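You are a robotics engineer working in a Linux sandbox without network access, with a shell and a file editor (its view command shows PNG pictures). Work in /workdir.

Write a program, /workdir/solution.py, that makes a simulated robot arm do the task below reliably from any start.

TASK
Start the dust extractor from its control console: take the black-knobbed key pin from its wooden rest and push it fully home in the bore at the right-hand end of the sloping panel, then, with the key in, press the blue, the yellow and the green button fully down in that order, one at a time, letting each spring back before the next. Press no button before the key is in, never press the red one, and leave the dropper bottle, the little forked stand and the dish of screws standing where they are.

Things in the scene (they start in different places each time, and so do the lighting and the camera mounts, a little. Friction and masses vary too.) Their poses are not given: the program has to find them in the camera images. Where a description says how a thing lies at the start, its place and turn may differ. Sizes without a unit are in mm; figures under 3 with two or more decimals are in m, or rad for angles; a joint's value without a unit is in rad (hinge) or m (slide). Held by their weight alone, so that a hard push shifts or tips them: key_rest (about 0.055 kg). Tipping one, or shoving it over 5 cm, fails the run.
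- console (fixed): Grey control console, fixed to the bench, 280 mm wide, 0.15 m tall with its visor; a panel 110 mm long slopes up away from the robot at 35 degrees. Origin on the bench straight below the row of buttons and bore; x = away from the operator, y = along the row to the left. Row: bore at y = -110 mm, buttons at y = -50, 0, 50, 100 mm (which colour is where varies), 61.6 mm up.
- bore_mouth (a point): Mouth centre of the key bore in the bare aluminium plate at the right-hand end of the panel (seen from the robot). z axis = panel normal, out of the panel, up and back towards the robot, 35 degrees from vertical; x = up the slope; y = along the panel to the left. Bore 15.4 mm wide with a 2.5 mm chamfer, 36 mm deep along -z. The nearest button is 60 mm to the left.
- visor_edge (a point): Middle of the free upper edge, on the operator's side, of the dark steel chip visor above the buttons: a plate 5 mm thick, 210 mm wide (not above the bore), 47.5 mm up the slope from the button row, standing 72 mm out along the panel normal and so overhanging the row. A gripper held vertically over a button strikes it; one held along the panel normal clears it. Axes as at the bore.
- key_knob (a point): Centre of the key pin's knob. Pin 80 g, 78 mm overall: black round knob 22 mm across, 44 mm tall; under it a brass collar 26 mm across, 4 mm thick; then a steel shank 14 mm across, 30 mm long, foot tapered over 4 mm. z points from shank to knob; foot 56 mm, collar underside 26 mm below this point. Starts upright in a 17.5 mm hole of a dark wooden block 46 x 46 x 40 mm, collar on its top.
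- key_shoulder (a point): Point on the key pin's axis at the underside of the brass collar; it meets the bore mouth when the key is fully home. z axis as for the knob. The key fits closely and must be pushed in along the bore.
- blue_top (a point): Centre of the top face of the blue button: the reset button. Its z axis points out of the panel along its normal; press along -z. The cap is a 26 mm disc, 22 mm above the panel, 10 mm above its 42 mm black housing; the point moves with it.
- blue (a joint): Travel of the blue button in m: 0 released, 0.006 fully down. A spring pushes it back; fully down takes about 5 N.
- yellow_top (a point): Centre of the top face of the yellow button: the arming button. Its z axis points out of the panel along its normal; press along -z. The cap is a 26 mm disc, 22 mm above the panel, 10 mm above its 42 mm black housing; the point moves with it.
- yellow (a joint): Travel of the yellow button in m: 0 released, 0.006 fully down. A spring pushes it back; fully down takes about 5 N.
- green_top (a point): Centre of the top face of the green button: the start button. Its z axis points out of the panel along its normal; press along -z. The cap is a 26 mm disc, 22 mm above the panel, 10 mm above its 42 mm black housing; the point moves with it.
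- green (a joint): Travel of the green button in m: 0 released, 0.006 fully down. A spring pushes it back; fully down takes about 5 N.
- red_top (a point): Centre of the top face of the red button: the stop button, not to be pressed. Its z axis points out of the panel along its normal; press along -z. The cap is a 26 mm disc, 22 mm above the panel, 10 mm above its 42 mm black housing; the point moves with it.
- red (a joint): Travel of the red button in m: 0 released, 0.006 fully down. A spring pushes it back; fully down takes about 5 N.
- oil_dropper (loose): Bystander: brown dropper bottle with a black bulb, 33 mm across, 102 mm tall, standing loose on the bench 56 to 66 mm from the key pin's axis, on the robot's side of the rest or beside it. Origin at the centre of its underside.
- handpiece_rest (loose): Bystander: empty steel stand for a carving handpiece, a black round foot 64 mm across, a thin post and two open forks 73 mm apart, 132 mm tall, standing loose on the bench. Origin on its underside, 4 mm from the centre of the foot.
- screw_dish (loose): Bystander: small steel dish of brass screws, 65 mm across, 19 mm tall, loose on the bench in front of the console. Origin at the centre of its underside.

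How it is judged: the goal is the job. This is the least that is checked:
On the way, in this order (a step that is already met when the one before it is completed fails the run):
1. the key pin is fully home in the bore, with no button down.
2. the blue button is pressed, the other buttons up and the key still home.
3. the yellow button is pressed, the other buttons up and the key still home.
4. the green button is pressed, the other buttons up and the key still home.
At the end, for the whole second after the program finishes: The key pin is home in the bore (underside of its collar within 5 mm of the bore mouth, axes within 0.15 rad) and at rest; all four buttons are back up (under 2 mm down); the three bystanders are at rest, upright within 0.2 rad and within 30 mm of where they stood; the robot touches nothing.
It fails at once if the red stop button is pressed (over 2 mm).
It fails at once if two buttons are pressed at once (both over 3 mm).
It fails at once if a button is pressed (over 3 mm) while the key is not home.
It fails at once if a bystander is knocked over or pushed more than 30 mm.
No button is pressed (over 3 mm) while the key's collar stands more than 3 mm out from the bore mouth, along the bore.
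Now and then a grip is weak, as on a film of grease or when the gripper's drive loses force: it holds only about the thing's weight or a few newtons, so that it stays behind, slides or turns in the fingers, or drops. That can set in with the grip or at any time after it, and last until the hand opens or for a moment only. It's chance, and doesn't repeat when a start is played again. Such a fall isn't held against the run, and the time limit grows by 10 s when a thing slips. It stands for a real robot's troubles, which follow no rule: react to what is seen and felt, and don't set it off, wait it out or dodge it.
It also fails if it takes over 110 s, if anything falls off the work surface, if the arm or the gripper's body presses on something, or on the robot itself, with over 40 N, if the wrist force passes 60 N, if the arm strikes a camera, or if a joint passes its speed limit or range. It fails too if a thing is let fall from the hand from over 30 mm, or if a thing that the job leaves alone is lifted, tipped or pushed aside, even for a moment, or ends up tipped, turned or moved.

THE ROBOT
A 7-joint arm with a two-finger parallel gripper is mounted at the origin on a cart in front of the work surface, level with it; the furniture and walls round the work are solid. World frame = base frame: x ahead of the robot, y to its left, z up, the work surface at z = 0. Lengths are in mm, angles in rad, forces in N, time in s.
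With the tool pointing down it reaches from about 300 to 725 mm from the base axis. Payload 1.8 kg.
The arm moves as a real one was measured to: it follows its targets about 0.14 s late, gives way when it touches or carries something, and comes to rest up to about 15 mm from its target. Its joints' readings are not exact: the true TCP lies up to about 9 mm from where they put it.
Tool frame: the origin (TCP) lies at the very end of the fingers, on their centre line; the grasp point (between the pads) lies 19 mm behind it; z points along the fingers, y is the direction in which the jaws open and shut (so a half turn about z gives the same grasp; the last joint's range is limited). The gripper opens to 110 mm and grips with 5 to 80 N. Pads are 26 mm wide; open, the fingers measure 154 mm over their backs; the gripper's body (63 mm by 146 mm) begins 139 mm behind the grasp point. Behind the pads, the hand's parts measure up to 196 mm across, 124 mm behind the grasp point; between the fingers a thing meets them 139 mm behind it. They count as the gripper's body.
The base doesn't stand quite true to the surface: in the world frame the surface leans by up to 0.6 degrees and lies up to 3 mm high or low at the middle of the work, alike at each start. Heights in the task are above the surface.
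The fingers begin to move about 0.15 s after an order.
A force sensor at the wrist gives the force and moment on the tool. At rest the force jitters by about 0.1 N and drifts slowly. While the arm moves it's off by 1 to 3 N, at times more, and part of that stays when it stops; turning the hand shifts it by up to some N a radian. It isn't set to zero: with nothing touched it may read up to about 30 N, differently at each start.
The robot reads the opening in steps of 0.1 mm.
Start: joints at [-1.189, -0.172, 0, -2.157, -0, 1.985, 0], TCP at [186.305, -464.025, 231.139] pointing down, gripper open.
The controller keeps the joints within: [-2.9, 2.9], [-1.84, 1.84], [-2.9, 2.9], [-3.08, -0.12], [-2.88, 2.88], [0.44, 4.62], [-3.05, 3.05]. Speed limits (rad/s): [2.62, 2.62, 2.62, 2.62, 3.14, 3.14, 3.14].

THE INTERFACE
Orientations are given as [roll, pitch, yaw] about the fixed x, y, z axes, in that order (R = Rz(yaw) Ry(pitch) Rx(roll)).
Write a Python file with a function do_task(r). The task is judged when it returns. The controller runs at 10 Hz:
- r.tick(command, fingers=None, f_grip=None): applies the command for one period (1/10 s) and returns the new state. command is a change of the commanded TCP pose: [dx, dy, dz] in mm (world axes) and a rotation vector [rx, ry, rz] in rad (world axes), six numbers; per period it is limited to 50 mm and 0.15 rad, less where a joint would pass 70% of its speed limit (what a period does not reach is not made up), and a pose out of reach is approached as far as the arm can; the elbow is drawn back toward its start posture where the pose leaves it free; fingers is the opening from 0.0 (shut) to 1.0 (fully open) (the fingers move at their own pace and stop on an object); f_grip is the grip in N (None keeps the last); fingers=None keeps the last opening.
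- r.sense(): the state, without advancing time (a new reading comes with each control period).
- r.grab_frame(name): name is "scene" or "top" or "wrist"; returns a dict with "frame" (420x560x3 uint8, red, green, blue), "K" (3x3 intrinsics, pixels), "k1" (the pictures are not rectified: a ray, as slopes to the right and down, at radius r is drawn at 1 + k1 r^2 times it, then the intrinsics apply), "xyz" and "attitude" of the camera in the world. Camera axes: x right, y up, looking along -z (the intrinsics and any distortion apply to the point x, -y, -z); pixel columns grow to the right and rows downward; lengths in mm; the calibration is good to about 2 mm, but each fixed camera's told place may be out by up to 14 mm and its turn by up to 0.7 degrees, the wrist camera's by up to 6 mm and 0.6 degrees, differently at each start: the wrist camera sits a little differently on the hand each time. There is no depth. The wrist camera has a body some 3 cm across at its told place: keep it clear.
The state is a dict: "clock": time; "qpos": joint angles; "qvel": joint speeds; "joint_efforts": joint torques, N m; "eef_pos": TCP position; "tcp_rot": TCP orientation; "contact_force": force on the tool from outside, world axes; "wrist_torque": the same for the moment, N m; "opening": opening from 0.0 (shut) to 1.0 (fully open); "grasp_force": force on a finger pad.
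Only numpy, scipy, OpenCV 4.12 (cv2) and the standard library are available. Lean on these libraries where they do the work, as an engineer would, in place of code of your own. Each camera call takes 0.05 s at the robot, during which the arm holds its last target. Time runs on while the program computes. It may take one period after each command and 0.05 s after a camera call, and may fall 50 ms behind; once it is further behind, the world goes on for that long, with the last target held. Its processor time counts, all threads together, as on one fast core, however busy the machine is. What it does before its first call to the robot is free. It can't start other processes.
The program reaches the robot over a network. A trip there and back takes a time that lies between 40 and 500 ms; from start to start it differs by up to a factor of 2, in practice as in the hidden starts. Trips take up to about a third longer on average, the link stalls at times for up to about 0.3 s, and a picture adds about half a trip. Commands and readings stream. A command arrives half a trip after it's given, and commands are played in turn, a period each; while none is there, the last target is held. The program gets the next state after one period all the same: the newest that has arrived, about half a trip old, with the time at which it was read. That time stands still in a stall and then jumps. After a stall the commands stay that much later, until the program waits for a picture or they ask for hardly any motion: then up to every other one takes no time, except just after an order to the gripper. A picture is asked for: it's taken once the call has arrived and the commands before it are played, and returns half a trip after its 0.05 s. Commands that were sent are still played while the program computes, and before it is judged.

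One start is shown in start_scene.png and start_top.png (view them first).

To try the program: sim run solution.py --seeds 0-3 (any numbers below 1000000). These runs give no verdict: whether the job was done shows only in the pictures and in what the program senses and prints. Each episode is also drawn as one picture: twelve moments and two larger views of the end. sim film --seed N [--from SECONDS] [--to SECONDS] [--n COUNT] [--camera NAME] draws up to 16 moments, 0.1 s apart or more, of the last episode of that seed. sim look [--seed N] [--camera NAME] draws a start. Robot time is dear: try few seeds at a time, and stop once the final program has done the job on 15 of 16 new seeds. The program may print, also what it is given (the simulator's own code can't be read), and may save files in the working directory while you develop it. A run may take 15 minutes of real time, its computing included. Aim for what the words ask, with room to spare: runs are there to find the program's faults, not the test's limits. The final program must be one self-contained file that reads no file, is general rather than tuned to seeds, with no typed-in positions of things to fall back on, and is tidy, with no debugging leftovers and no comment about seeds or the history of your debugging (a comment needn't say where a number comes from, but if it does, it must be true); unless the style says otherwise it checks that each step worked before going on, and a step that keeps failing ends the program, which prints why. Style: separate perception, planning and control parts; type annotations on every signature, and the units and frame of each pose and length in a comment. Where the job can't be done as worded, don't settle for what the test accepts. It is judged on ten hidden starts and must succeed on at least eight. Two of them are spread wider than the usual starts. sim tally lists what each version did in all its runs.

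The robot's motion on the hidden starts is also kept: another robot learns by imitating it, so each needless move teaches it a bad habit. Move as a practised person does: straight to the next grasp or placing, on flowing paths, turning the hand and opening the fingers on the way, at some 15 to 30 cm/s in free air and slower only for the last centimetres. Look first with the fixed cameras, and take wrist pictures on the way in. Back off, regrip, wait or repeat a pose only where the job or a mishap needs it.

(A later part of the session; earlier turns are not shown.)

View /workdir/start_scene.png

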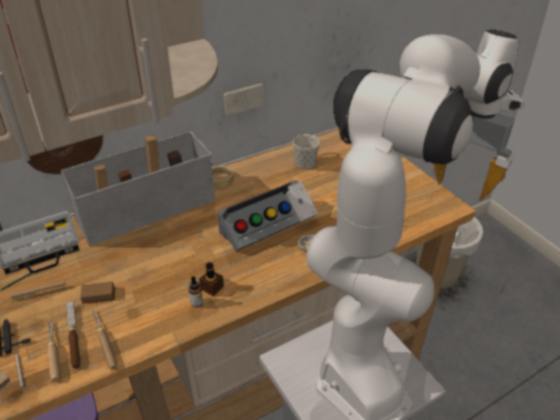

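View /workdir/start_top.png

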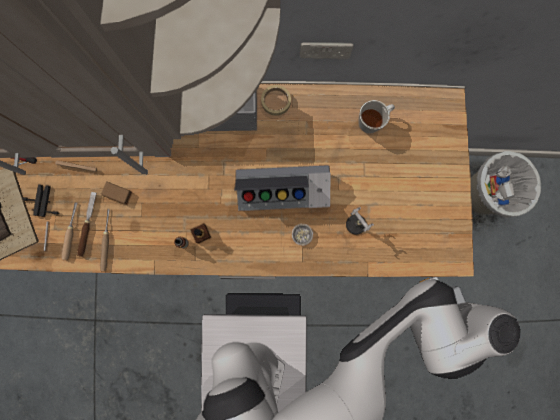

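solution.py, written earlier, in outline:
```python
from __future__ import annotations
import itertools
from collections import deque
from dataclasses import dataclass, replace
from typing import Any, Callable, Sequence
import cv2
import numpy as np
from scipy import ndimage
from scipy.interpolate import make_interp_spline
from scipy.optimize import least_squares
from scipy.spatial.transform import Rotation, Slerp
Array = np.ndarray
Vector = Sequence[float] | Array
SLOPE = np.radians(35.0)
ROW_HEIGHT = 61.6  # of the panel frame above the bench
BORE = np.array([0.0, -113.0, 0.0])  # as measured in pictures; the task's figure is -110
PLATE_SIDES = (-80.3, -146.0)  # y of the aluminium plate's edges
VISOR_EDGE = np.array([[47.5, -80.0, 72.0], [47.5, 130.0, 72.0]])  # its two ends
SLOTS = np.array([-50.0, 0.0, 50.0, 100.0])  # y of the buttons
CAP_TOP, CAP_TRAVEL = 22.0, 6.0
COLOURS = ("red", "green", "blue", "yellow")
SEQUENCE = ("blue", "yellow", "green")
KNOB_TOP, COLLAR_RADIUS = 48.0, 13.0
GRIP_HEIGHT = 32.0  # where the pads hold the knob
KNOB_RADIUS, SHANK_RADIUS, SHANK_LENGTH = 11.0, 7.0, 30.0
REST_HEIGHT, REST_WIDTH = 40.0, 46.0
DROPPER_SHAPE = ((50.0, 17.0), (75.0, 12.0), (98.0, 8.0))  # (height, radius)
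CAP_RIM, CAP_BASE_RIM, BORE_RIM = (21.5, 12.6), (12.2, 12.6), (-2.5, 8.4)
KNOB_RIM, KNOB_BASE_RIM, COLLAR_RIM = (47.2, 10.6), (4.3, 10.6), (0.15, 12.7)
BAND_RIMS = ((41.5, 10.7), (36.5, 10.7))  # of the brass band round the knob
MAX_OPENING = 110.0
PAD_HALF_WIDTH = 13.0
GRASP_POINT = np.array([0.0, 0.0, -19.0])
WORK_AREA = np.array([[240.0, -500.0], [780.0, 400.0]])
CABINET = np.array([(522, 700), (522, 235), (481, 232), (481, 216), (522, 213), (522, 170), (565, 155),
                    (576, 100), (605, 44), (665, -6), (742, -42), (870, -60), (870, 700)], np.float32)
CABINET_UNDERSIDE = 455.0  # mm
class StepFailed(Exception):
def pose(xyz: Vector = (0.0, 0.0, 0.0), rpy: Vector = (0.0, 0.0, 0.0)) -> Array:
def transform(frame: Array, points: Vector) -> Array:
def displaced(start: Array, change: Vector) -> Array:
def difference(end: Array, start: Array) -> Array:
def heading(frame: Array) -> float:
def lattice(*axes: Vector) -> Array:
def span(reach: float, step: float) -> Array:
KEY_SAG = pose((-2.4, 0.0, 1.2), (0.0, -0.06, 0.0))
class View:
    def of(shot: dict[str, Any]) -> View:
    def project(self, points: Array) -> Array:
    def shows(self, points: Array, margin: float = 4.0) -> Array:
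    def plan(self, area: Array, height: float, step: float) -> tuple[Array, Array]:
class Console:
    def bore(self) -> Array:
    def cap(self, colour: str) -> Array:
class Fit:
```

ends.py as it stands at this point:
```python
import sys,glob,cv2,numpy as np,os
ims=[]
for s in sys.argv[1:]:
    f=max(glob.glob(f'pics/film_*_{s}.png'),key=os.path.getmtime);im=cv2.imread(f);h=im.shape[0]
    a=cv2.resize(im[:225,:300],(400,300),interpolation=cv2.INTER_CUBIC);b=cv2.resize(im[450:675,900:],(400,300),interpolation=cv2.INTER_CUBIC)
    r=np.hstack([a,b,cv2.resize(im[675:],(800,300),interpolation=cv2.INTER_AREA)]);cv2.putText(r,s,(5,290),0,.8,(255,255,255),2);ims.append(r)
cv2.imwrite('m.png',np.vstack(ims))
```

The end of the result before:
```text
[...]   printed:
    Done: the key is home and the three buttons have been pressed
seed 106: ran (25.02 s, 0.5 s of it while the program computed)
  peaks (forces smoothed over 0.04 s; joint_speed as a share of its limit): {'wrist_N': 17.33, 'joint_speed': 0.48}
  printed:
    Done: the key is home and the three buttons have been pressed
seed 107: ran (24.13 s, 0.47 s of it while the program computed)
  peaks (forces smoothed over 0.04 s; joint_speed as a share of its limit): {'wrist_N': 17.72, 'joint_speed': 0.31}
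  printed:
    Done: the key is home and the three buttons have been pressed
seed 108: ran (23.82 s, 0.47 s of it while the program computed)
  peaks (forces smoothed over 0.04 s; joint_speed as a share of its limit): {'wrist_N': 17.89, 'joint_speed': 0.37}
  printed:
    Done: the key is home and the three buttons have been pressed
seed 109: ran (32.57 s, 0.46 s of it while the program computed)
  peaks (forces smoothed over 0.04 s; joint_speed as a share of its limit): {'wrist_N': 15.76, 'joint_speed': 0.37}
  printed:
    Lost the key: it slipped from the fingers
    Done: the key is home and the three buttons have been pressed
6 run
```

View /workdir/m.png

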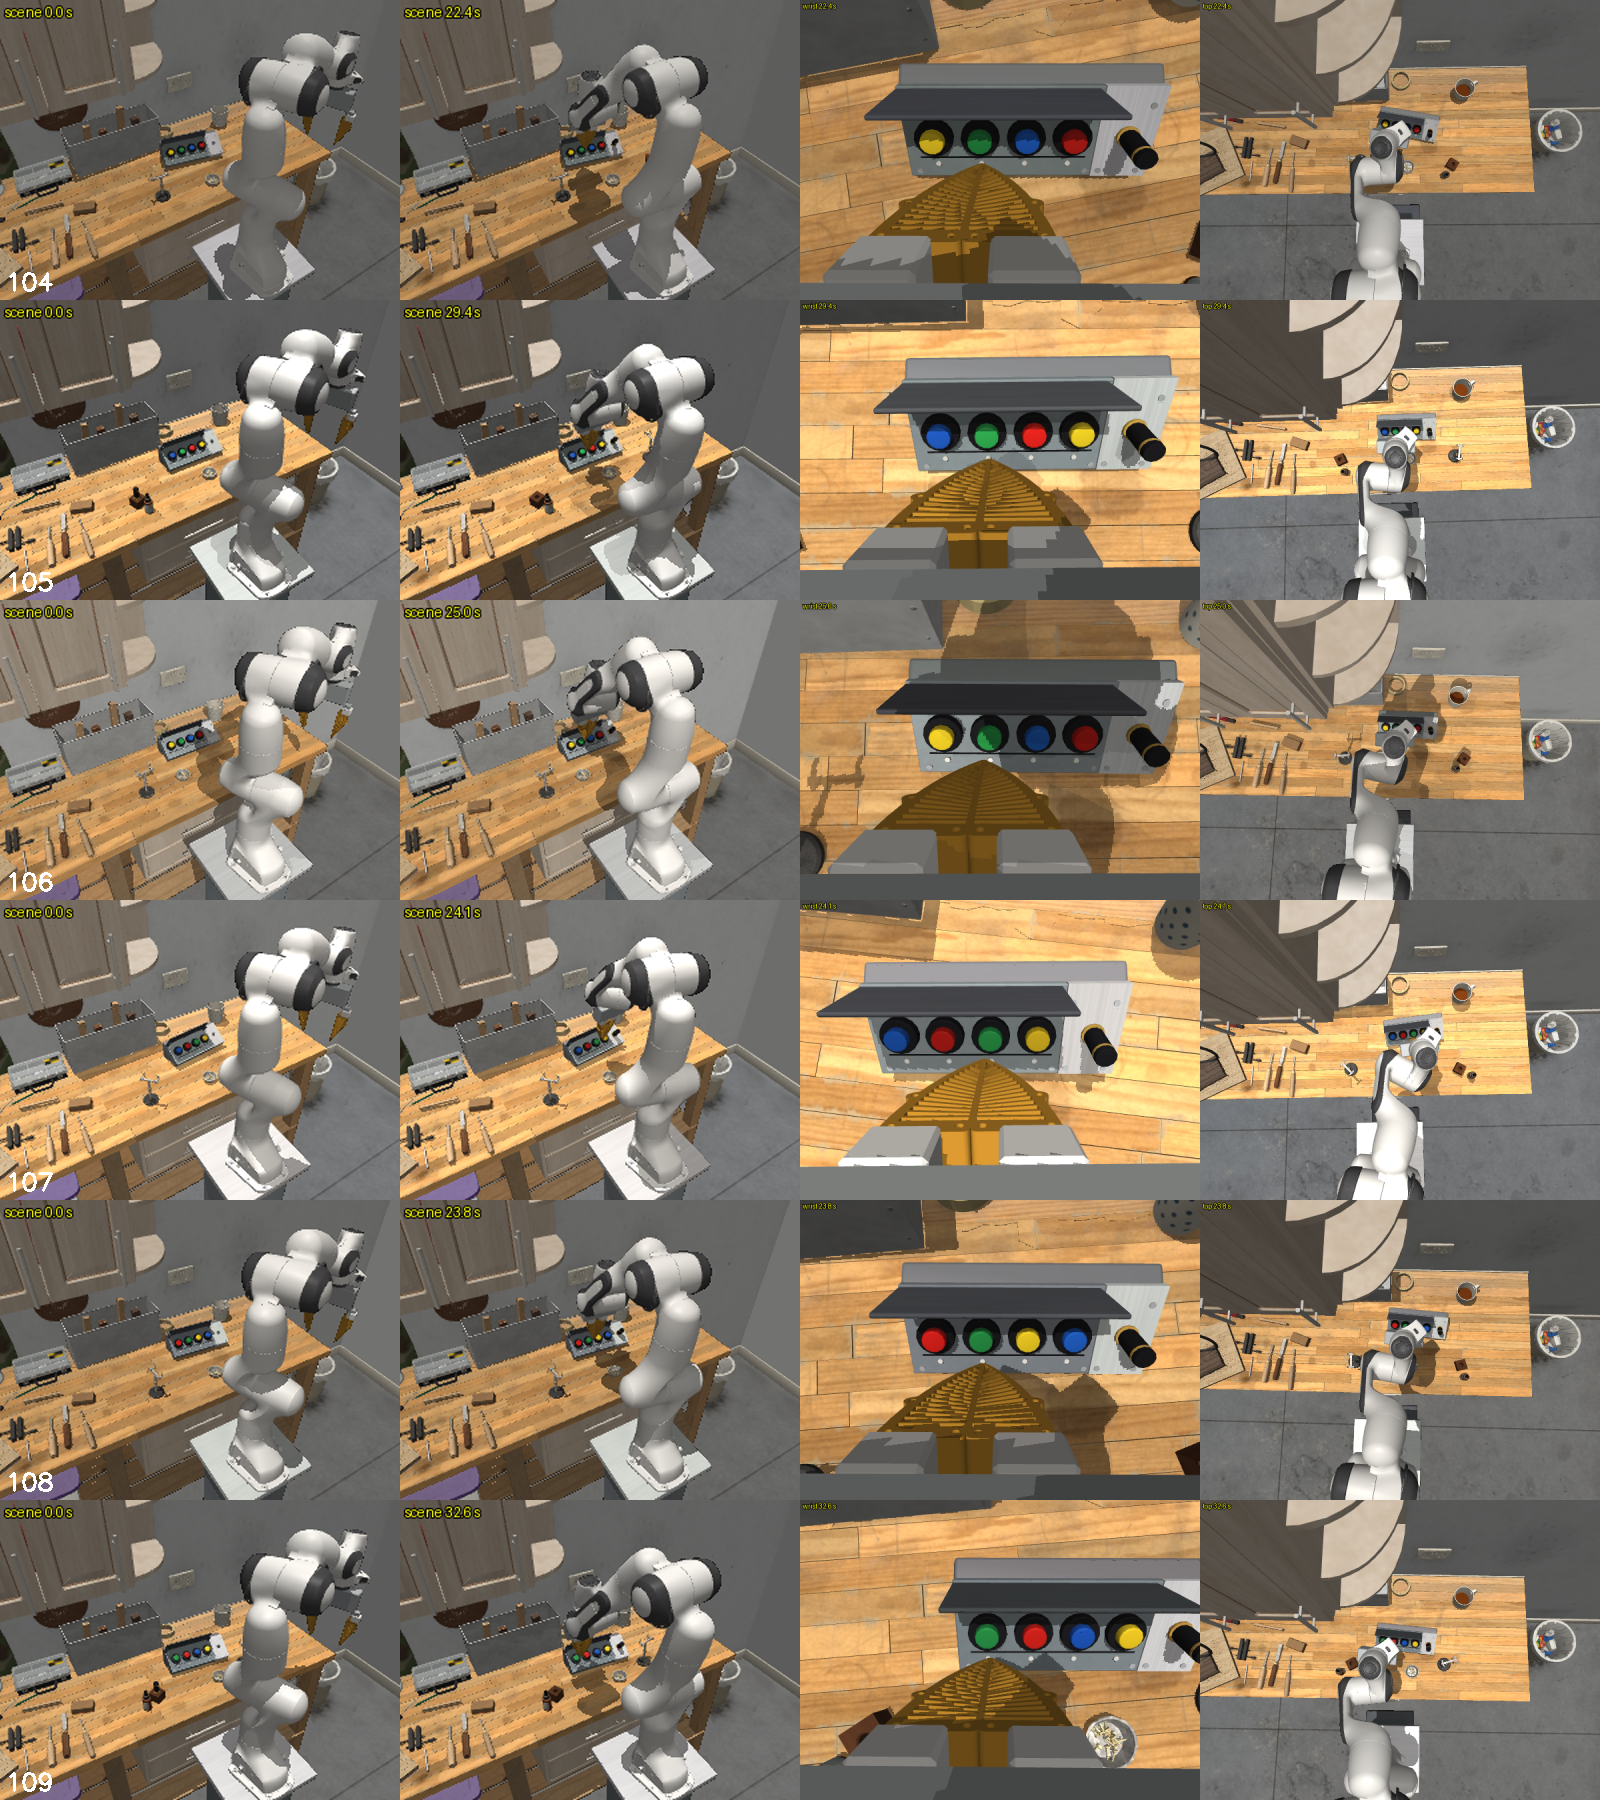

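```bash
cd /workdir && sim run solution.py --seeds 110-115 | grep -v drawn; python3 ends.py 110 111 112 113 114 115
```

View /workdir/m.png

```text
seed 110: ran (27.89 s, 0.47 s of it while the program computed)
  peaks (forces smoothed over 0.04 s; joint_speed as a share of its limit): {'wrist_N': 18.45, 'joint_speed': 0.42}
  printed:
    Done: the key is home and the three buttons have been pressed
seed 111: ran (30.47 s, 0.57 s of it while the program computed)
  peaks (forces smoothed over 0.04 s; joint_speed as a share of its limit): {'wrist_N': 14.72, 'joint_speed': 0.39}
  printed:
    Lost the key: it slipped from the fingers
    Done: the key is home and the three buttons have been pressed
seed 112: ran (27.41 s, 0.53 s of it while the program computed)
  peaks (forces smoothed over 0.04 s; joint_speed as a share of its limit): {'wrist_N': 20.64, 'joint_speed': 0.34}
  printed:
    Done: the key is home and the three buttons have been pressed
seed 113: ran (29.37 s, 0.5 s of it while the program computed)
  peaks (forces smoothed over 0.04 s; joint_speed as a share of its limit): {'wrist_N': 20.55, 'joint_speed': 0.41}
  printed:
    Done: the key is home and the three buttons have been pressed
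seed 114: ran (28.26 s, 0.4 s of it while the program computed)
  peaks (forces smoothed over 0.04 s; joint_speed as a share of its limit): {'wrist_N': 18.95, 'joint_speed': 0.44}
  printed:
    Done: the key is home and the three buttons have been pressed
seed 115: ran (26.33 s, 0.44 s of it while the program computed)
  peaks (forces smoothed over 0.04 s; joint_speed as a share of its limit): {'wrist_N': 19.36, 'joint_speed': 0.46}
  printed:
    Done: the key is home and the three buttons have been pressed
6 run
```

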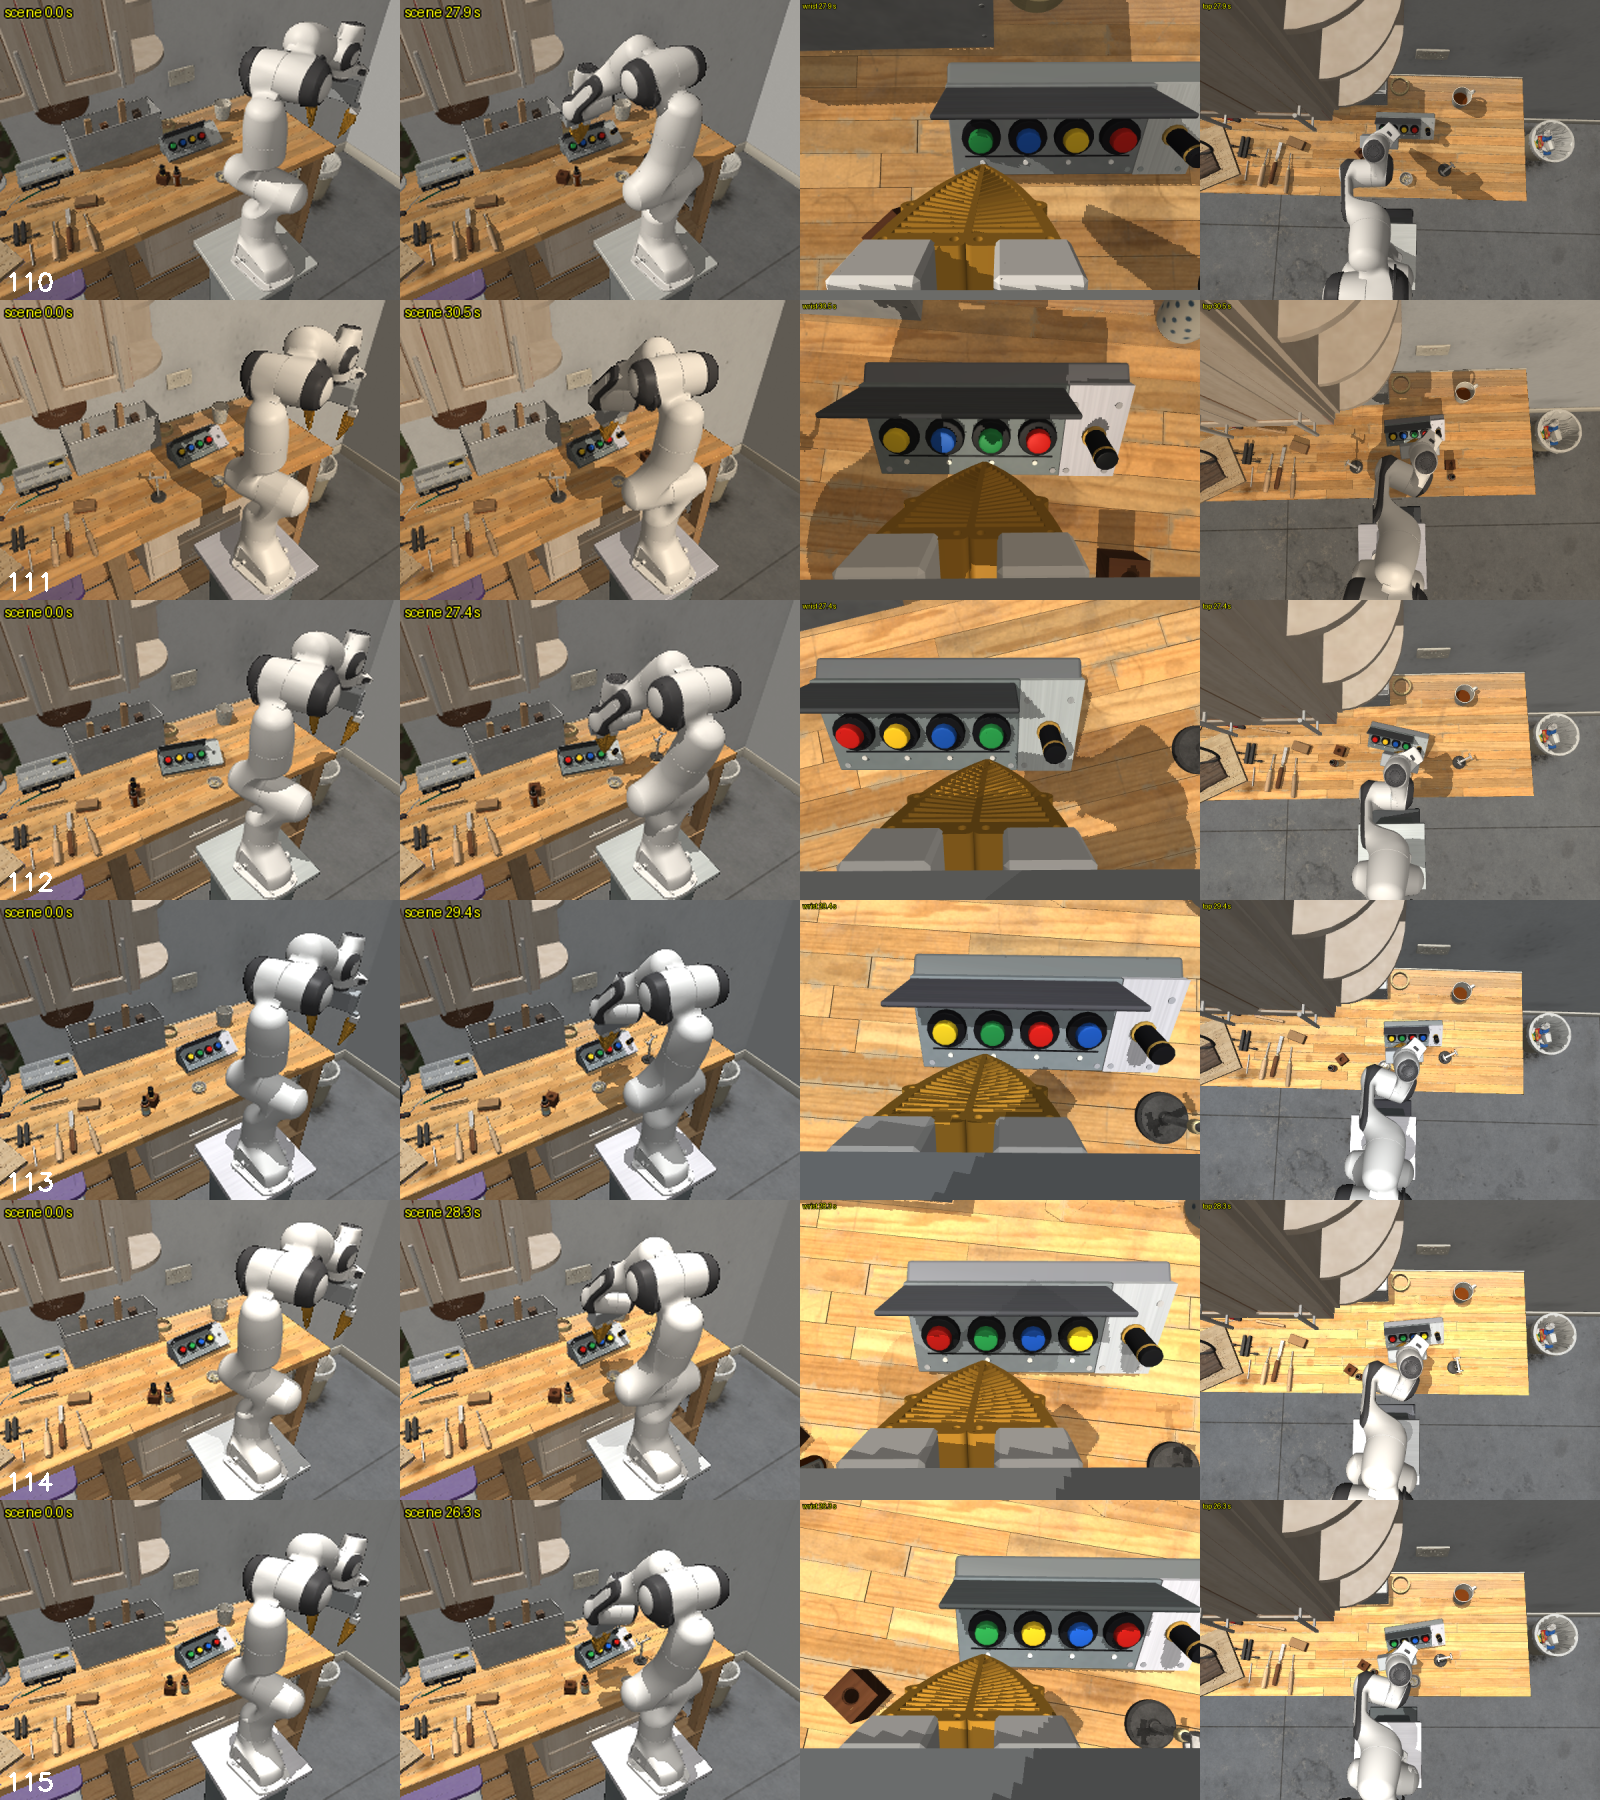

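```bash
cd /workdir && for s in 102 109 111; do sim film --seed $s --from 5.5 --to 11 --n 8 --camera wrist; done; python3 - <<'E'
import glob,cv2,numpy as np
cv2.imwrite('m.png',np.vstack([cv2.imread(glob.glob(f'pics/part_*_{s}.png')[0]) for s in(102,109,111)]))
E
sim tally | tail -40
```

View /workdir/m.png

```text
picture: /workdir/pics/part_2_102.png
picture: /workdir/pics/part_3_109.png
picture: /workdir/pics/part_4_111.png
versions 1-1: 2 runs
version 2, probe1.py: 2 runs, on seeds 1-2; peak wrist force 2 N, highest fall 0 mm, largest shift of a thing to be left alone 10 mm
version 3, dev.py: 3 runs, on seeds 3-5; peak wrist force 25 N, highest fall 0 mm, largest shift of a thing to be left alone 6 mm
version 4, dev.py: 3 runs, on seeds 3-5; peak wrist force 33 N, highest fall 0 mm, largest shift of a thing to be left alone 8 mm
version 5, dev.py: 8 runs, on seeds 6-13; peak wrist force 27 N, highest fall 0 mm, largest shift of a thing to be left alone 34 mm
version 6, dev.py: 10 runs, on seeds 8-9,14-21; peak wrist force 36 N, highest fall 0 mm, largest shift of a thing to be left alone 7 mm
version 7, dev.py: 4 runs, on seeds 22-25; peak wrist force 20 N, highest fall 0 mm, largest shift of a thing to be left alone 6 mm
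version 8, devi.py: 2 runs, on seeds 26-27; peak wrist force 18 N, highest fall 110 mm, largest shift of a thing to be left alone 6 mm
version 9, devi.py: 3 runs, on seeds 28-30; peak wrist force 21 N, highest fall 0 mm, largest shift of a thing to be left alone 5 mm
version 10, devi.py: 5 runs, on seeds 31-35; peak wrist force 21 N, highest fall 575 mm, largest shift of a thing to be left alone 185 mm
version 11, dev.py: 4 runs, on seeds 36-39; peak wrist force 21 N, highest fall 0 mm, largest shift of a thing to be left alone 4 mm
version 12, devi.py: 1 runs, on seeds 40; peak wrist force 20 N, highest fall 88 mm, largest shift of a thing to be left alone 4 mm
version 13, solution.py as it stands: 16 runs, on seeds 100-115; peak wrist force 21 N, highest fall 0 mm, largest shift of a thing to be left alone 9 mm
```

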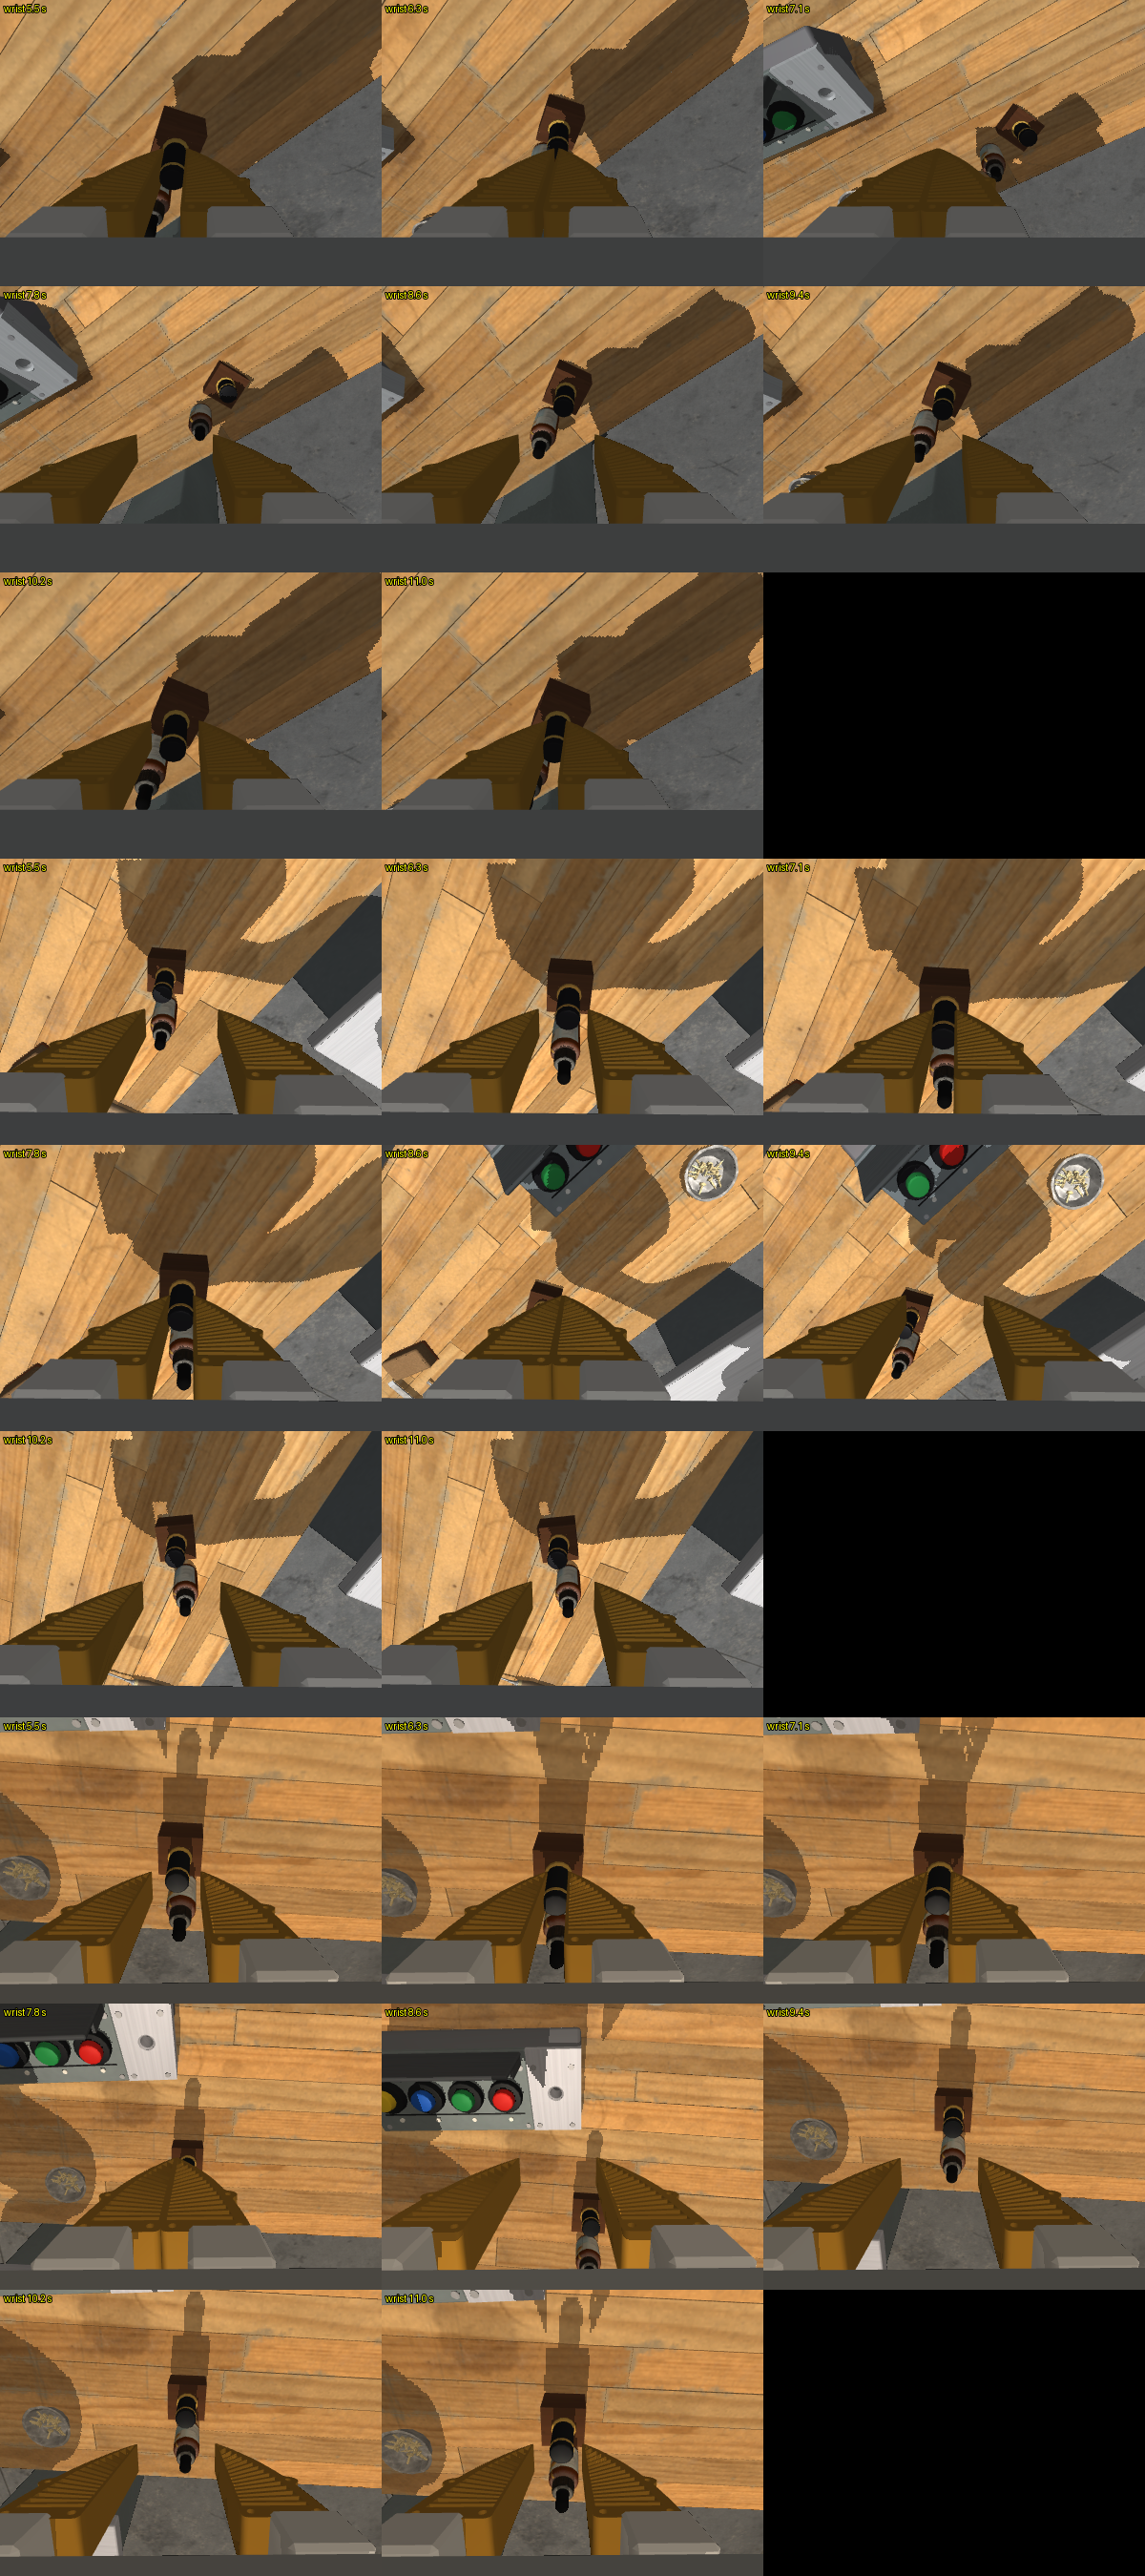

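```bash
cd /workdir && mkdir -p fin && for s in $(seq 100 115); do f=$(sim look --seed $s --camera top | grep -o '/workdir[^ ]*png'); cp $f fin/$s.png; done; python3 - <<'E'
import glob,cv2,numpy as np
T=[]
for s in range(100,116):
    a=cv2.imread(f'fin/{s}.png');b=cv2.imread(glob.glob(f'pics/film_*_{s}.png')[0])[675:,600:]
    if s==100:print(a.shape,b.shape)
    a=cv2.resize(a,(1200,900),interpolation=cv2.INTER_CUBIC);b=cv2.resize(b,(1200,900),interpolation=cv2.INTER_CUBIC)
    m=np.dstack([b[...,2],b[...,2],a[...,2]])[400:620,330:850].copy();cv2.putText(m,str(s),(3,18),0,.6,(0,255,255),2);T.append(m)
T+=[T[0]*0]*2
cv2.imwrite('m.png',np.vstack([np.hstack(T[i:i+3]) for i in range(0,18,3)]))
E
```

View /workdir/m.png

```text
(420, 560, 3) (450, 600, 3)
```

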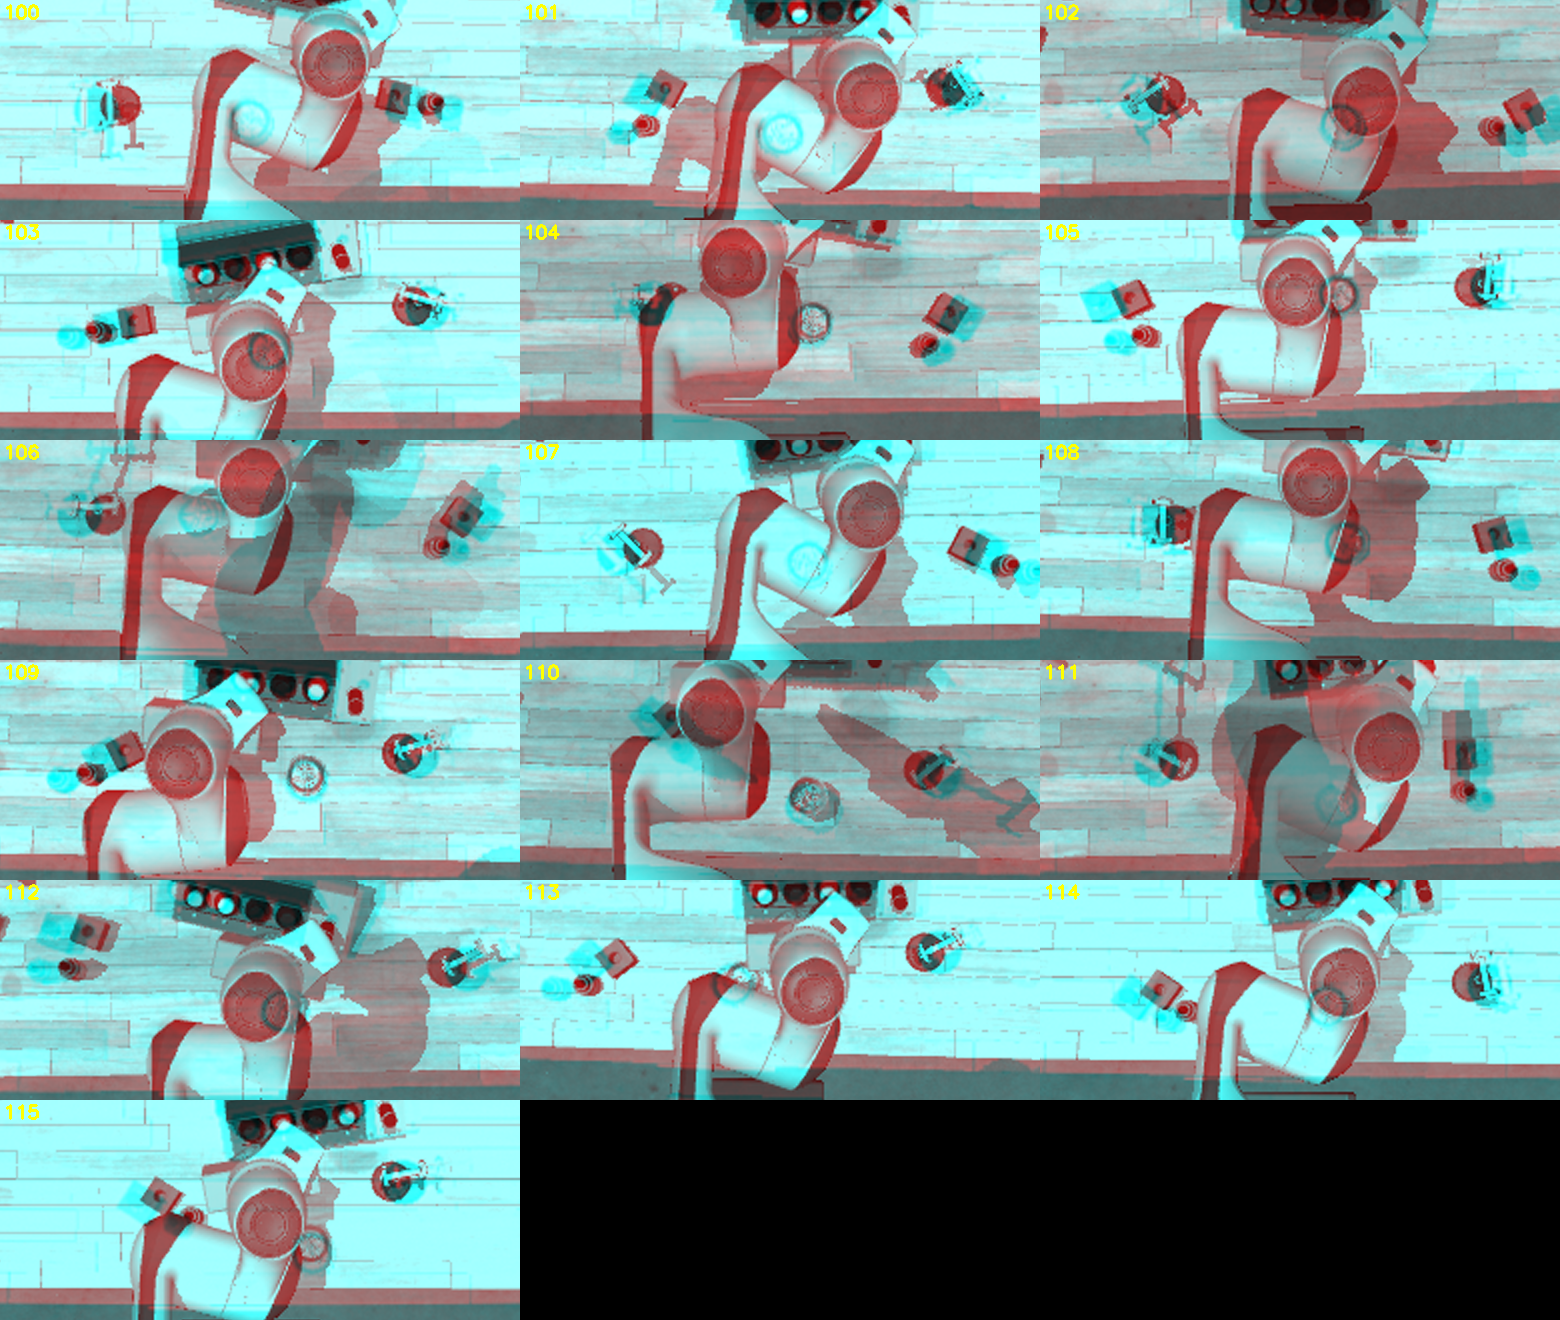

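```bash
cd /workdir && for s in $(seq 100 115); do f=$(sim film --seed $s --camera top --from 0 --to 22 --n 2 | grep -o '/workdir[^ ]*png'); cp $f fin/f$s.png; done; python3 - <<'E'
import glob,cv2,numpy as np
T=[]
for s in range(100,116):
    im=cv2.imread(f'fin/f{s}.png')
    if s==100:print(im.shape)
    h=im.shape[0];w=h*4//3
    a,b=[cv2.resize(x,(1200,900),interpolation=cv2.INTER_CUBIC) for x in(im[:,:w],im[:,w:2*w])]
    m=np.dstack([b[...,2],b[...,2],a[...,2]])[400:620,330:850].copy();cv2.putText(m,str(s),(3,18),0,.6,(0,255,255),2);T.append(m)
T+=[T[0]*0]*2
cv2.imwrite('m.png',np.vstack([np.hstack(T[i:i+3]) for i in range(0,18,3)]))
E
```

View /workdir/m.png

```text
(450, 1200, 3)
```

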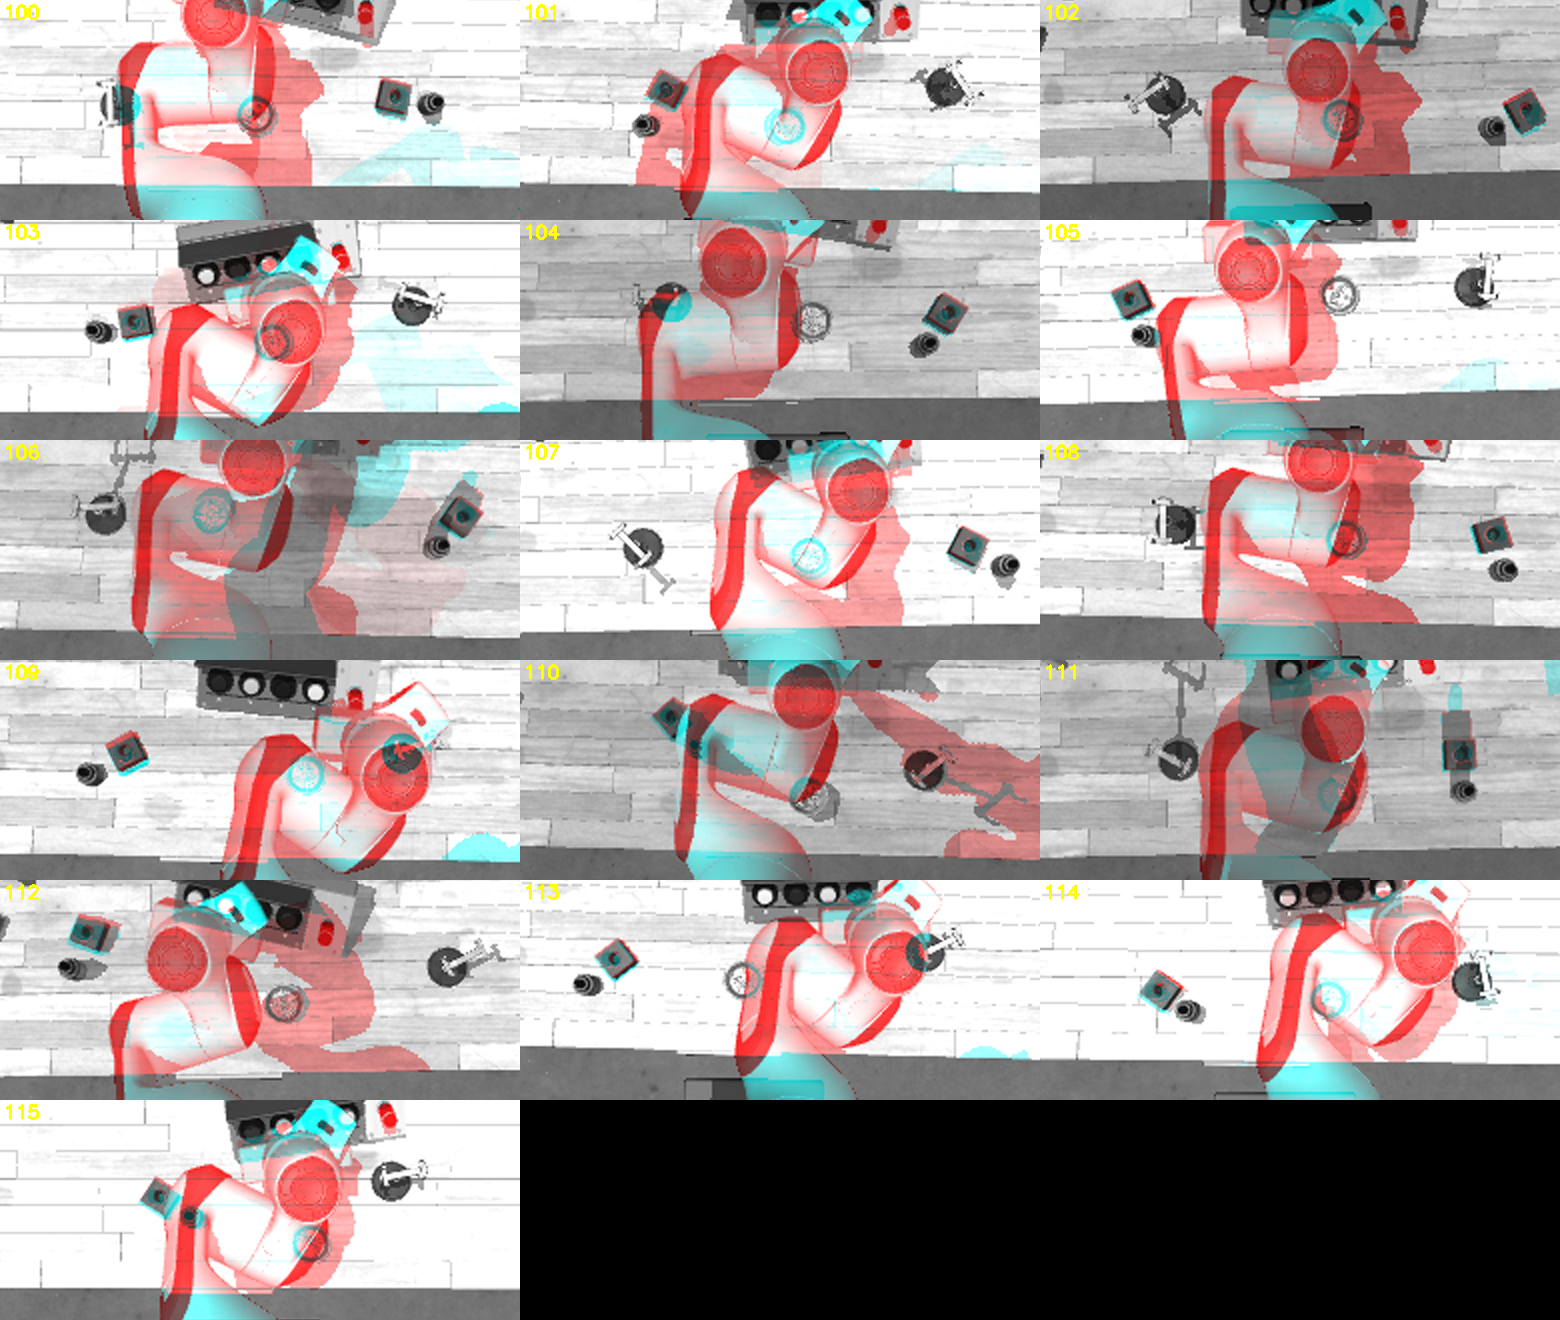

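```bash
cd /workdir && cat > lg4.py <<'E'
import sys,pickle,glob
from solution import *
np.set_printoptions(precision=1,suppress=True,linewidth=200)
for fn in sorted(glob.glob('data/[ef]_*.pkl')):
    log,pics=pickle.load(open(fn,'rb'))
    n=[i for i,l in enumerate(log) if l[2]['grasp_force']>10][0]
    T0=pose(log[n][2]['eef_pos'],log[n][2]['tcp_rot']);foot=transform(np.linalg.inv(STANDING_GRASP),(0,0,-25.))
    P=np.array([transform(pose(l[2]['eef_pos'],l[2]['tcp_rot']),foot) for l in log[n:n+14]]);P-=P[0]
    C=np.array([l[0] for l in log[n:n+12]]);C-=C[0]
    print(fn,T0[:2,3],'foot xy at z=10,20,30',[np.array([np.interp(z,np.maximum.accumulate(P[:,2]),P[:,k]) for k in(0,1)]) for z in(10,20,30)],'cmd',np.array([np.interp(35,C[:,2],C[:,k]) for k in(0,1)]))
E
python3 lg4.py; sim film --seed 112 --camera wrist --from 7.2 --to 8.7 --n 16;  sim film --seed 105 --camera scene --from 7.6 --to 9 --n 4
```

```text
data/e_0974.pkl [ 452.7 -352.6] foot xy at z=10,20,30 [array([ 2.5, -0.2]), array([ 3., -0.]), array([3.4, 0.1])] cmd [4.6 4.8]
data/e_1e4c.pkl [ 458.8 -295.6] foot xy at z=10,20,30 [array([2.8, 0.4]), array([3.1, 0.7]), array([3.3, 0.7])] cmd [4.8 5. ]
data/e_70c1.pkl [463.3 233.5] foot xy at z=10,20,30 [array([ 3.4, -2.6]), array([ 4.5, -2.1]), array([ 5.7, -1.8])] cmd [ 5.  -2.7]
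data/e_f6fa.pkl [ 439.  -334.2] foot xy at z=10,20,30 [array([3.2, 0. ]), array([3.3, 0.2]), array([3.5, 0.3])] cmd [5.4 5. ]
data/f_1956.pkl [ 416.  -377.3] foot xy at z=10,20,30 [array([ 2.2, -2.5]), array([ 3. , -2.7]), array([ 3.4, -2.9])] cmd [6.4 2.5]
data/f_51fd.pkl [419.5 255.1] foot xy at z=10,20,30 [array([ 3.6, -2.5]), array([ 4.5, -1.8]), array([ 5.5, -1.2])] cmd [ 4.8 -1.7]
data/f_62b4.pkl [ 447.7 -328.7] foot xy at z=10,20,30 [array([ 2.4, -1.9]), array([ 2.9, -1.9]), array([ 3.3, -2. ])] cmd [5.7 3.8]
data/f_9ae4.pkl [ 383.4 -340.7] foot xy at z=10,20,30 [array([ 2.5, -3.8]), array([ 2.8, -4.8]), array([ 3.1, -5.3])] cmd [6.2 1.5]
data/f_d047.pkl [428.8 257.1] foot xy at z=10,20,30 [array([ 4.1, -3.4]), array([ 5.1, -2.8]), array([ 6.1, -2.1])] cmd [ 5.4 -2.4]
picture: /workdir/pics/part_21_112.png
picture: /workdir/pics/part_22_105.png
```

View /workdir/pics/part_21_112.png

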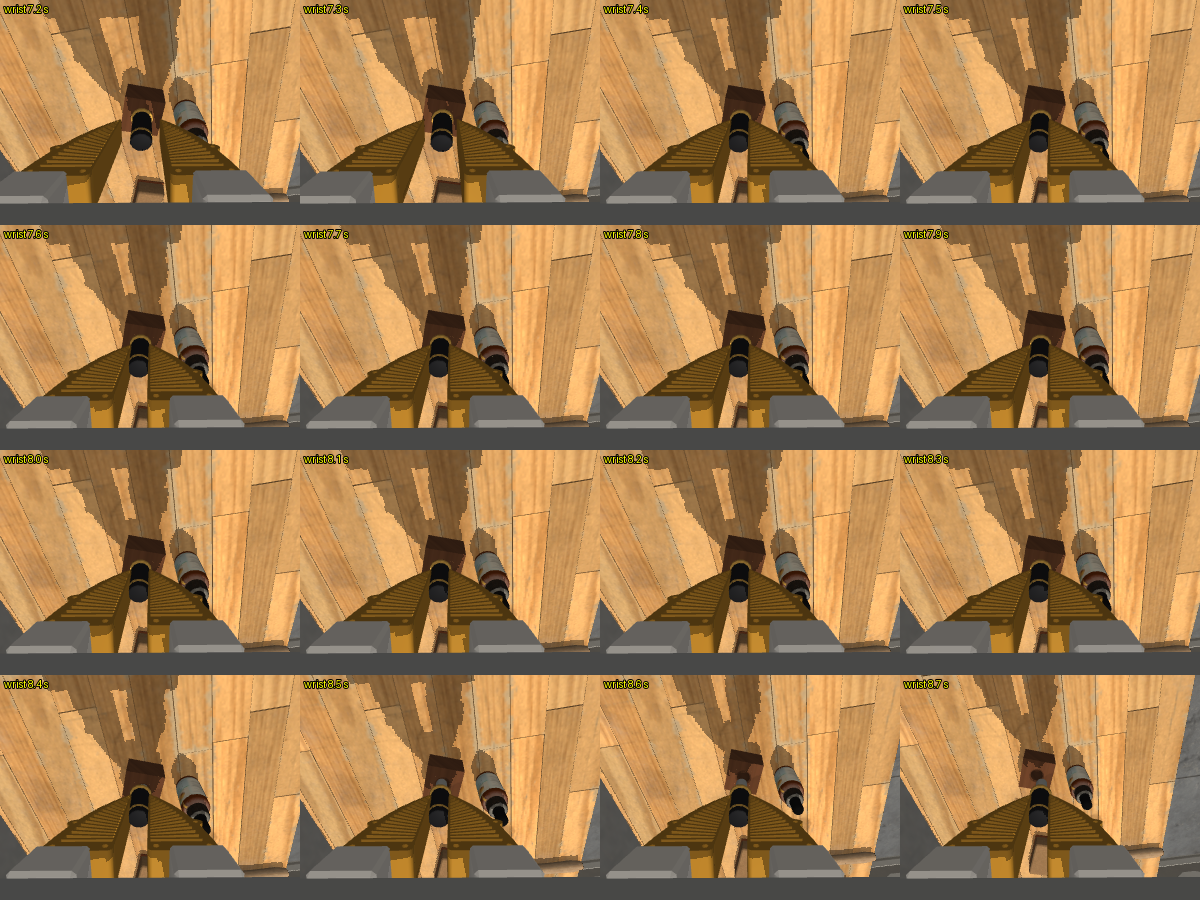

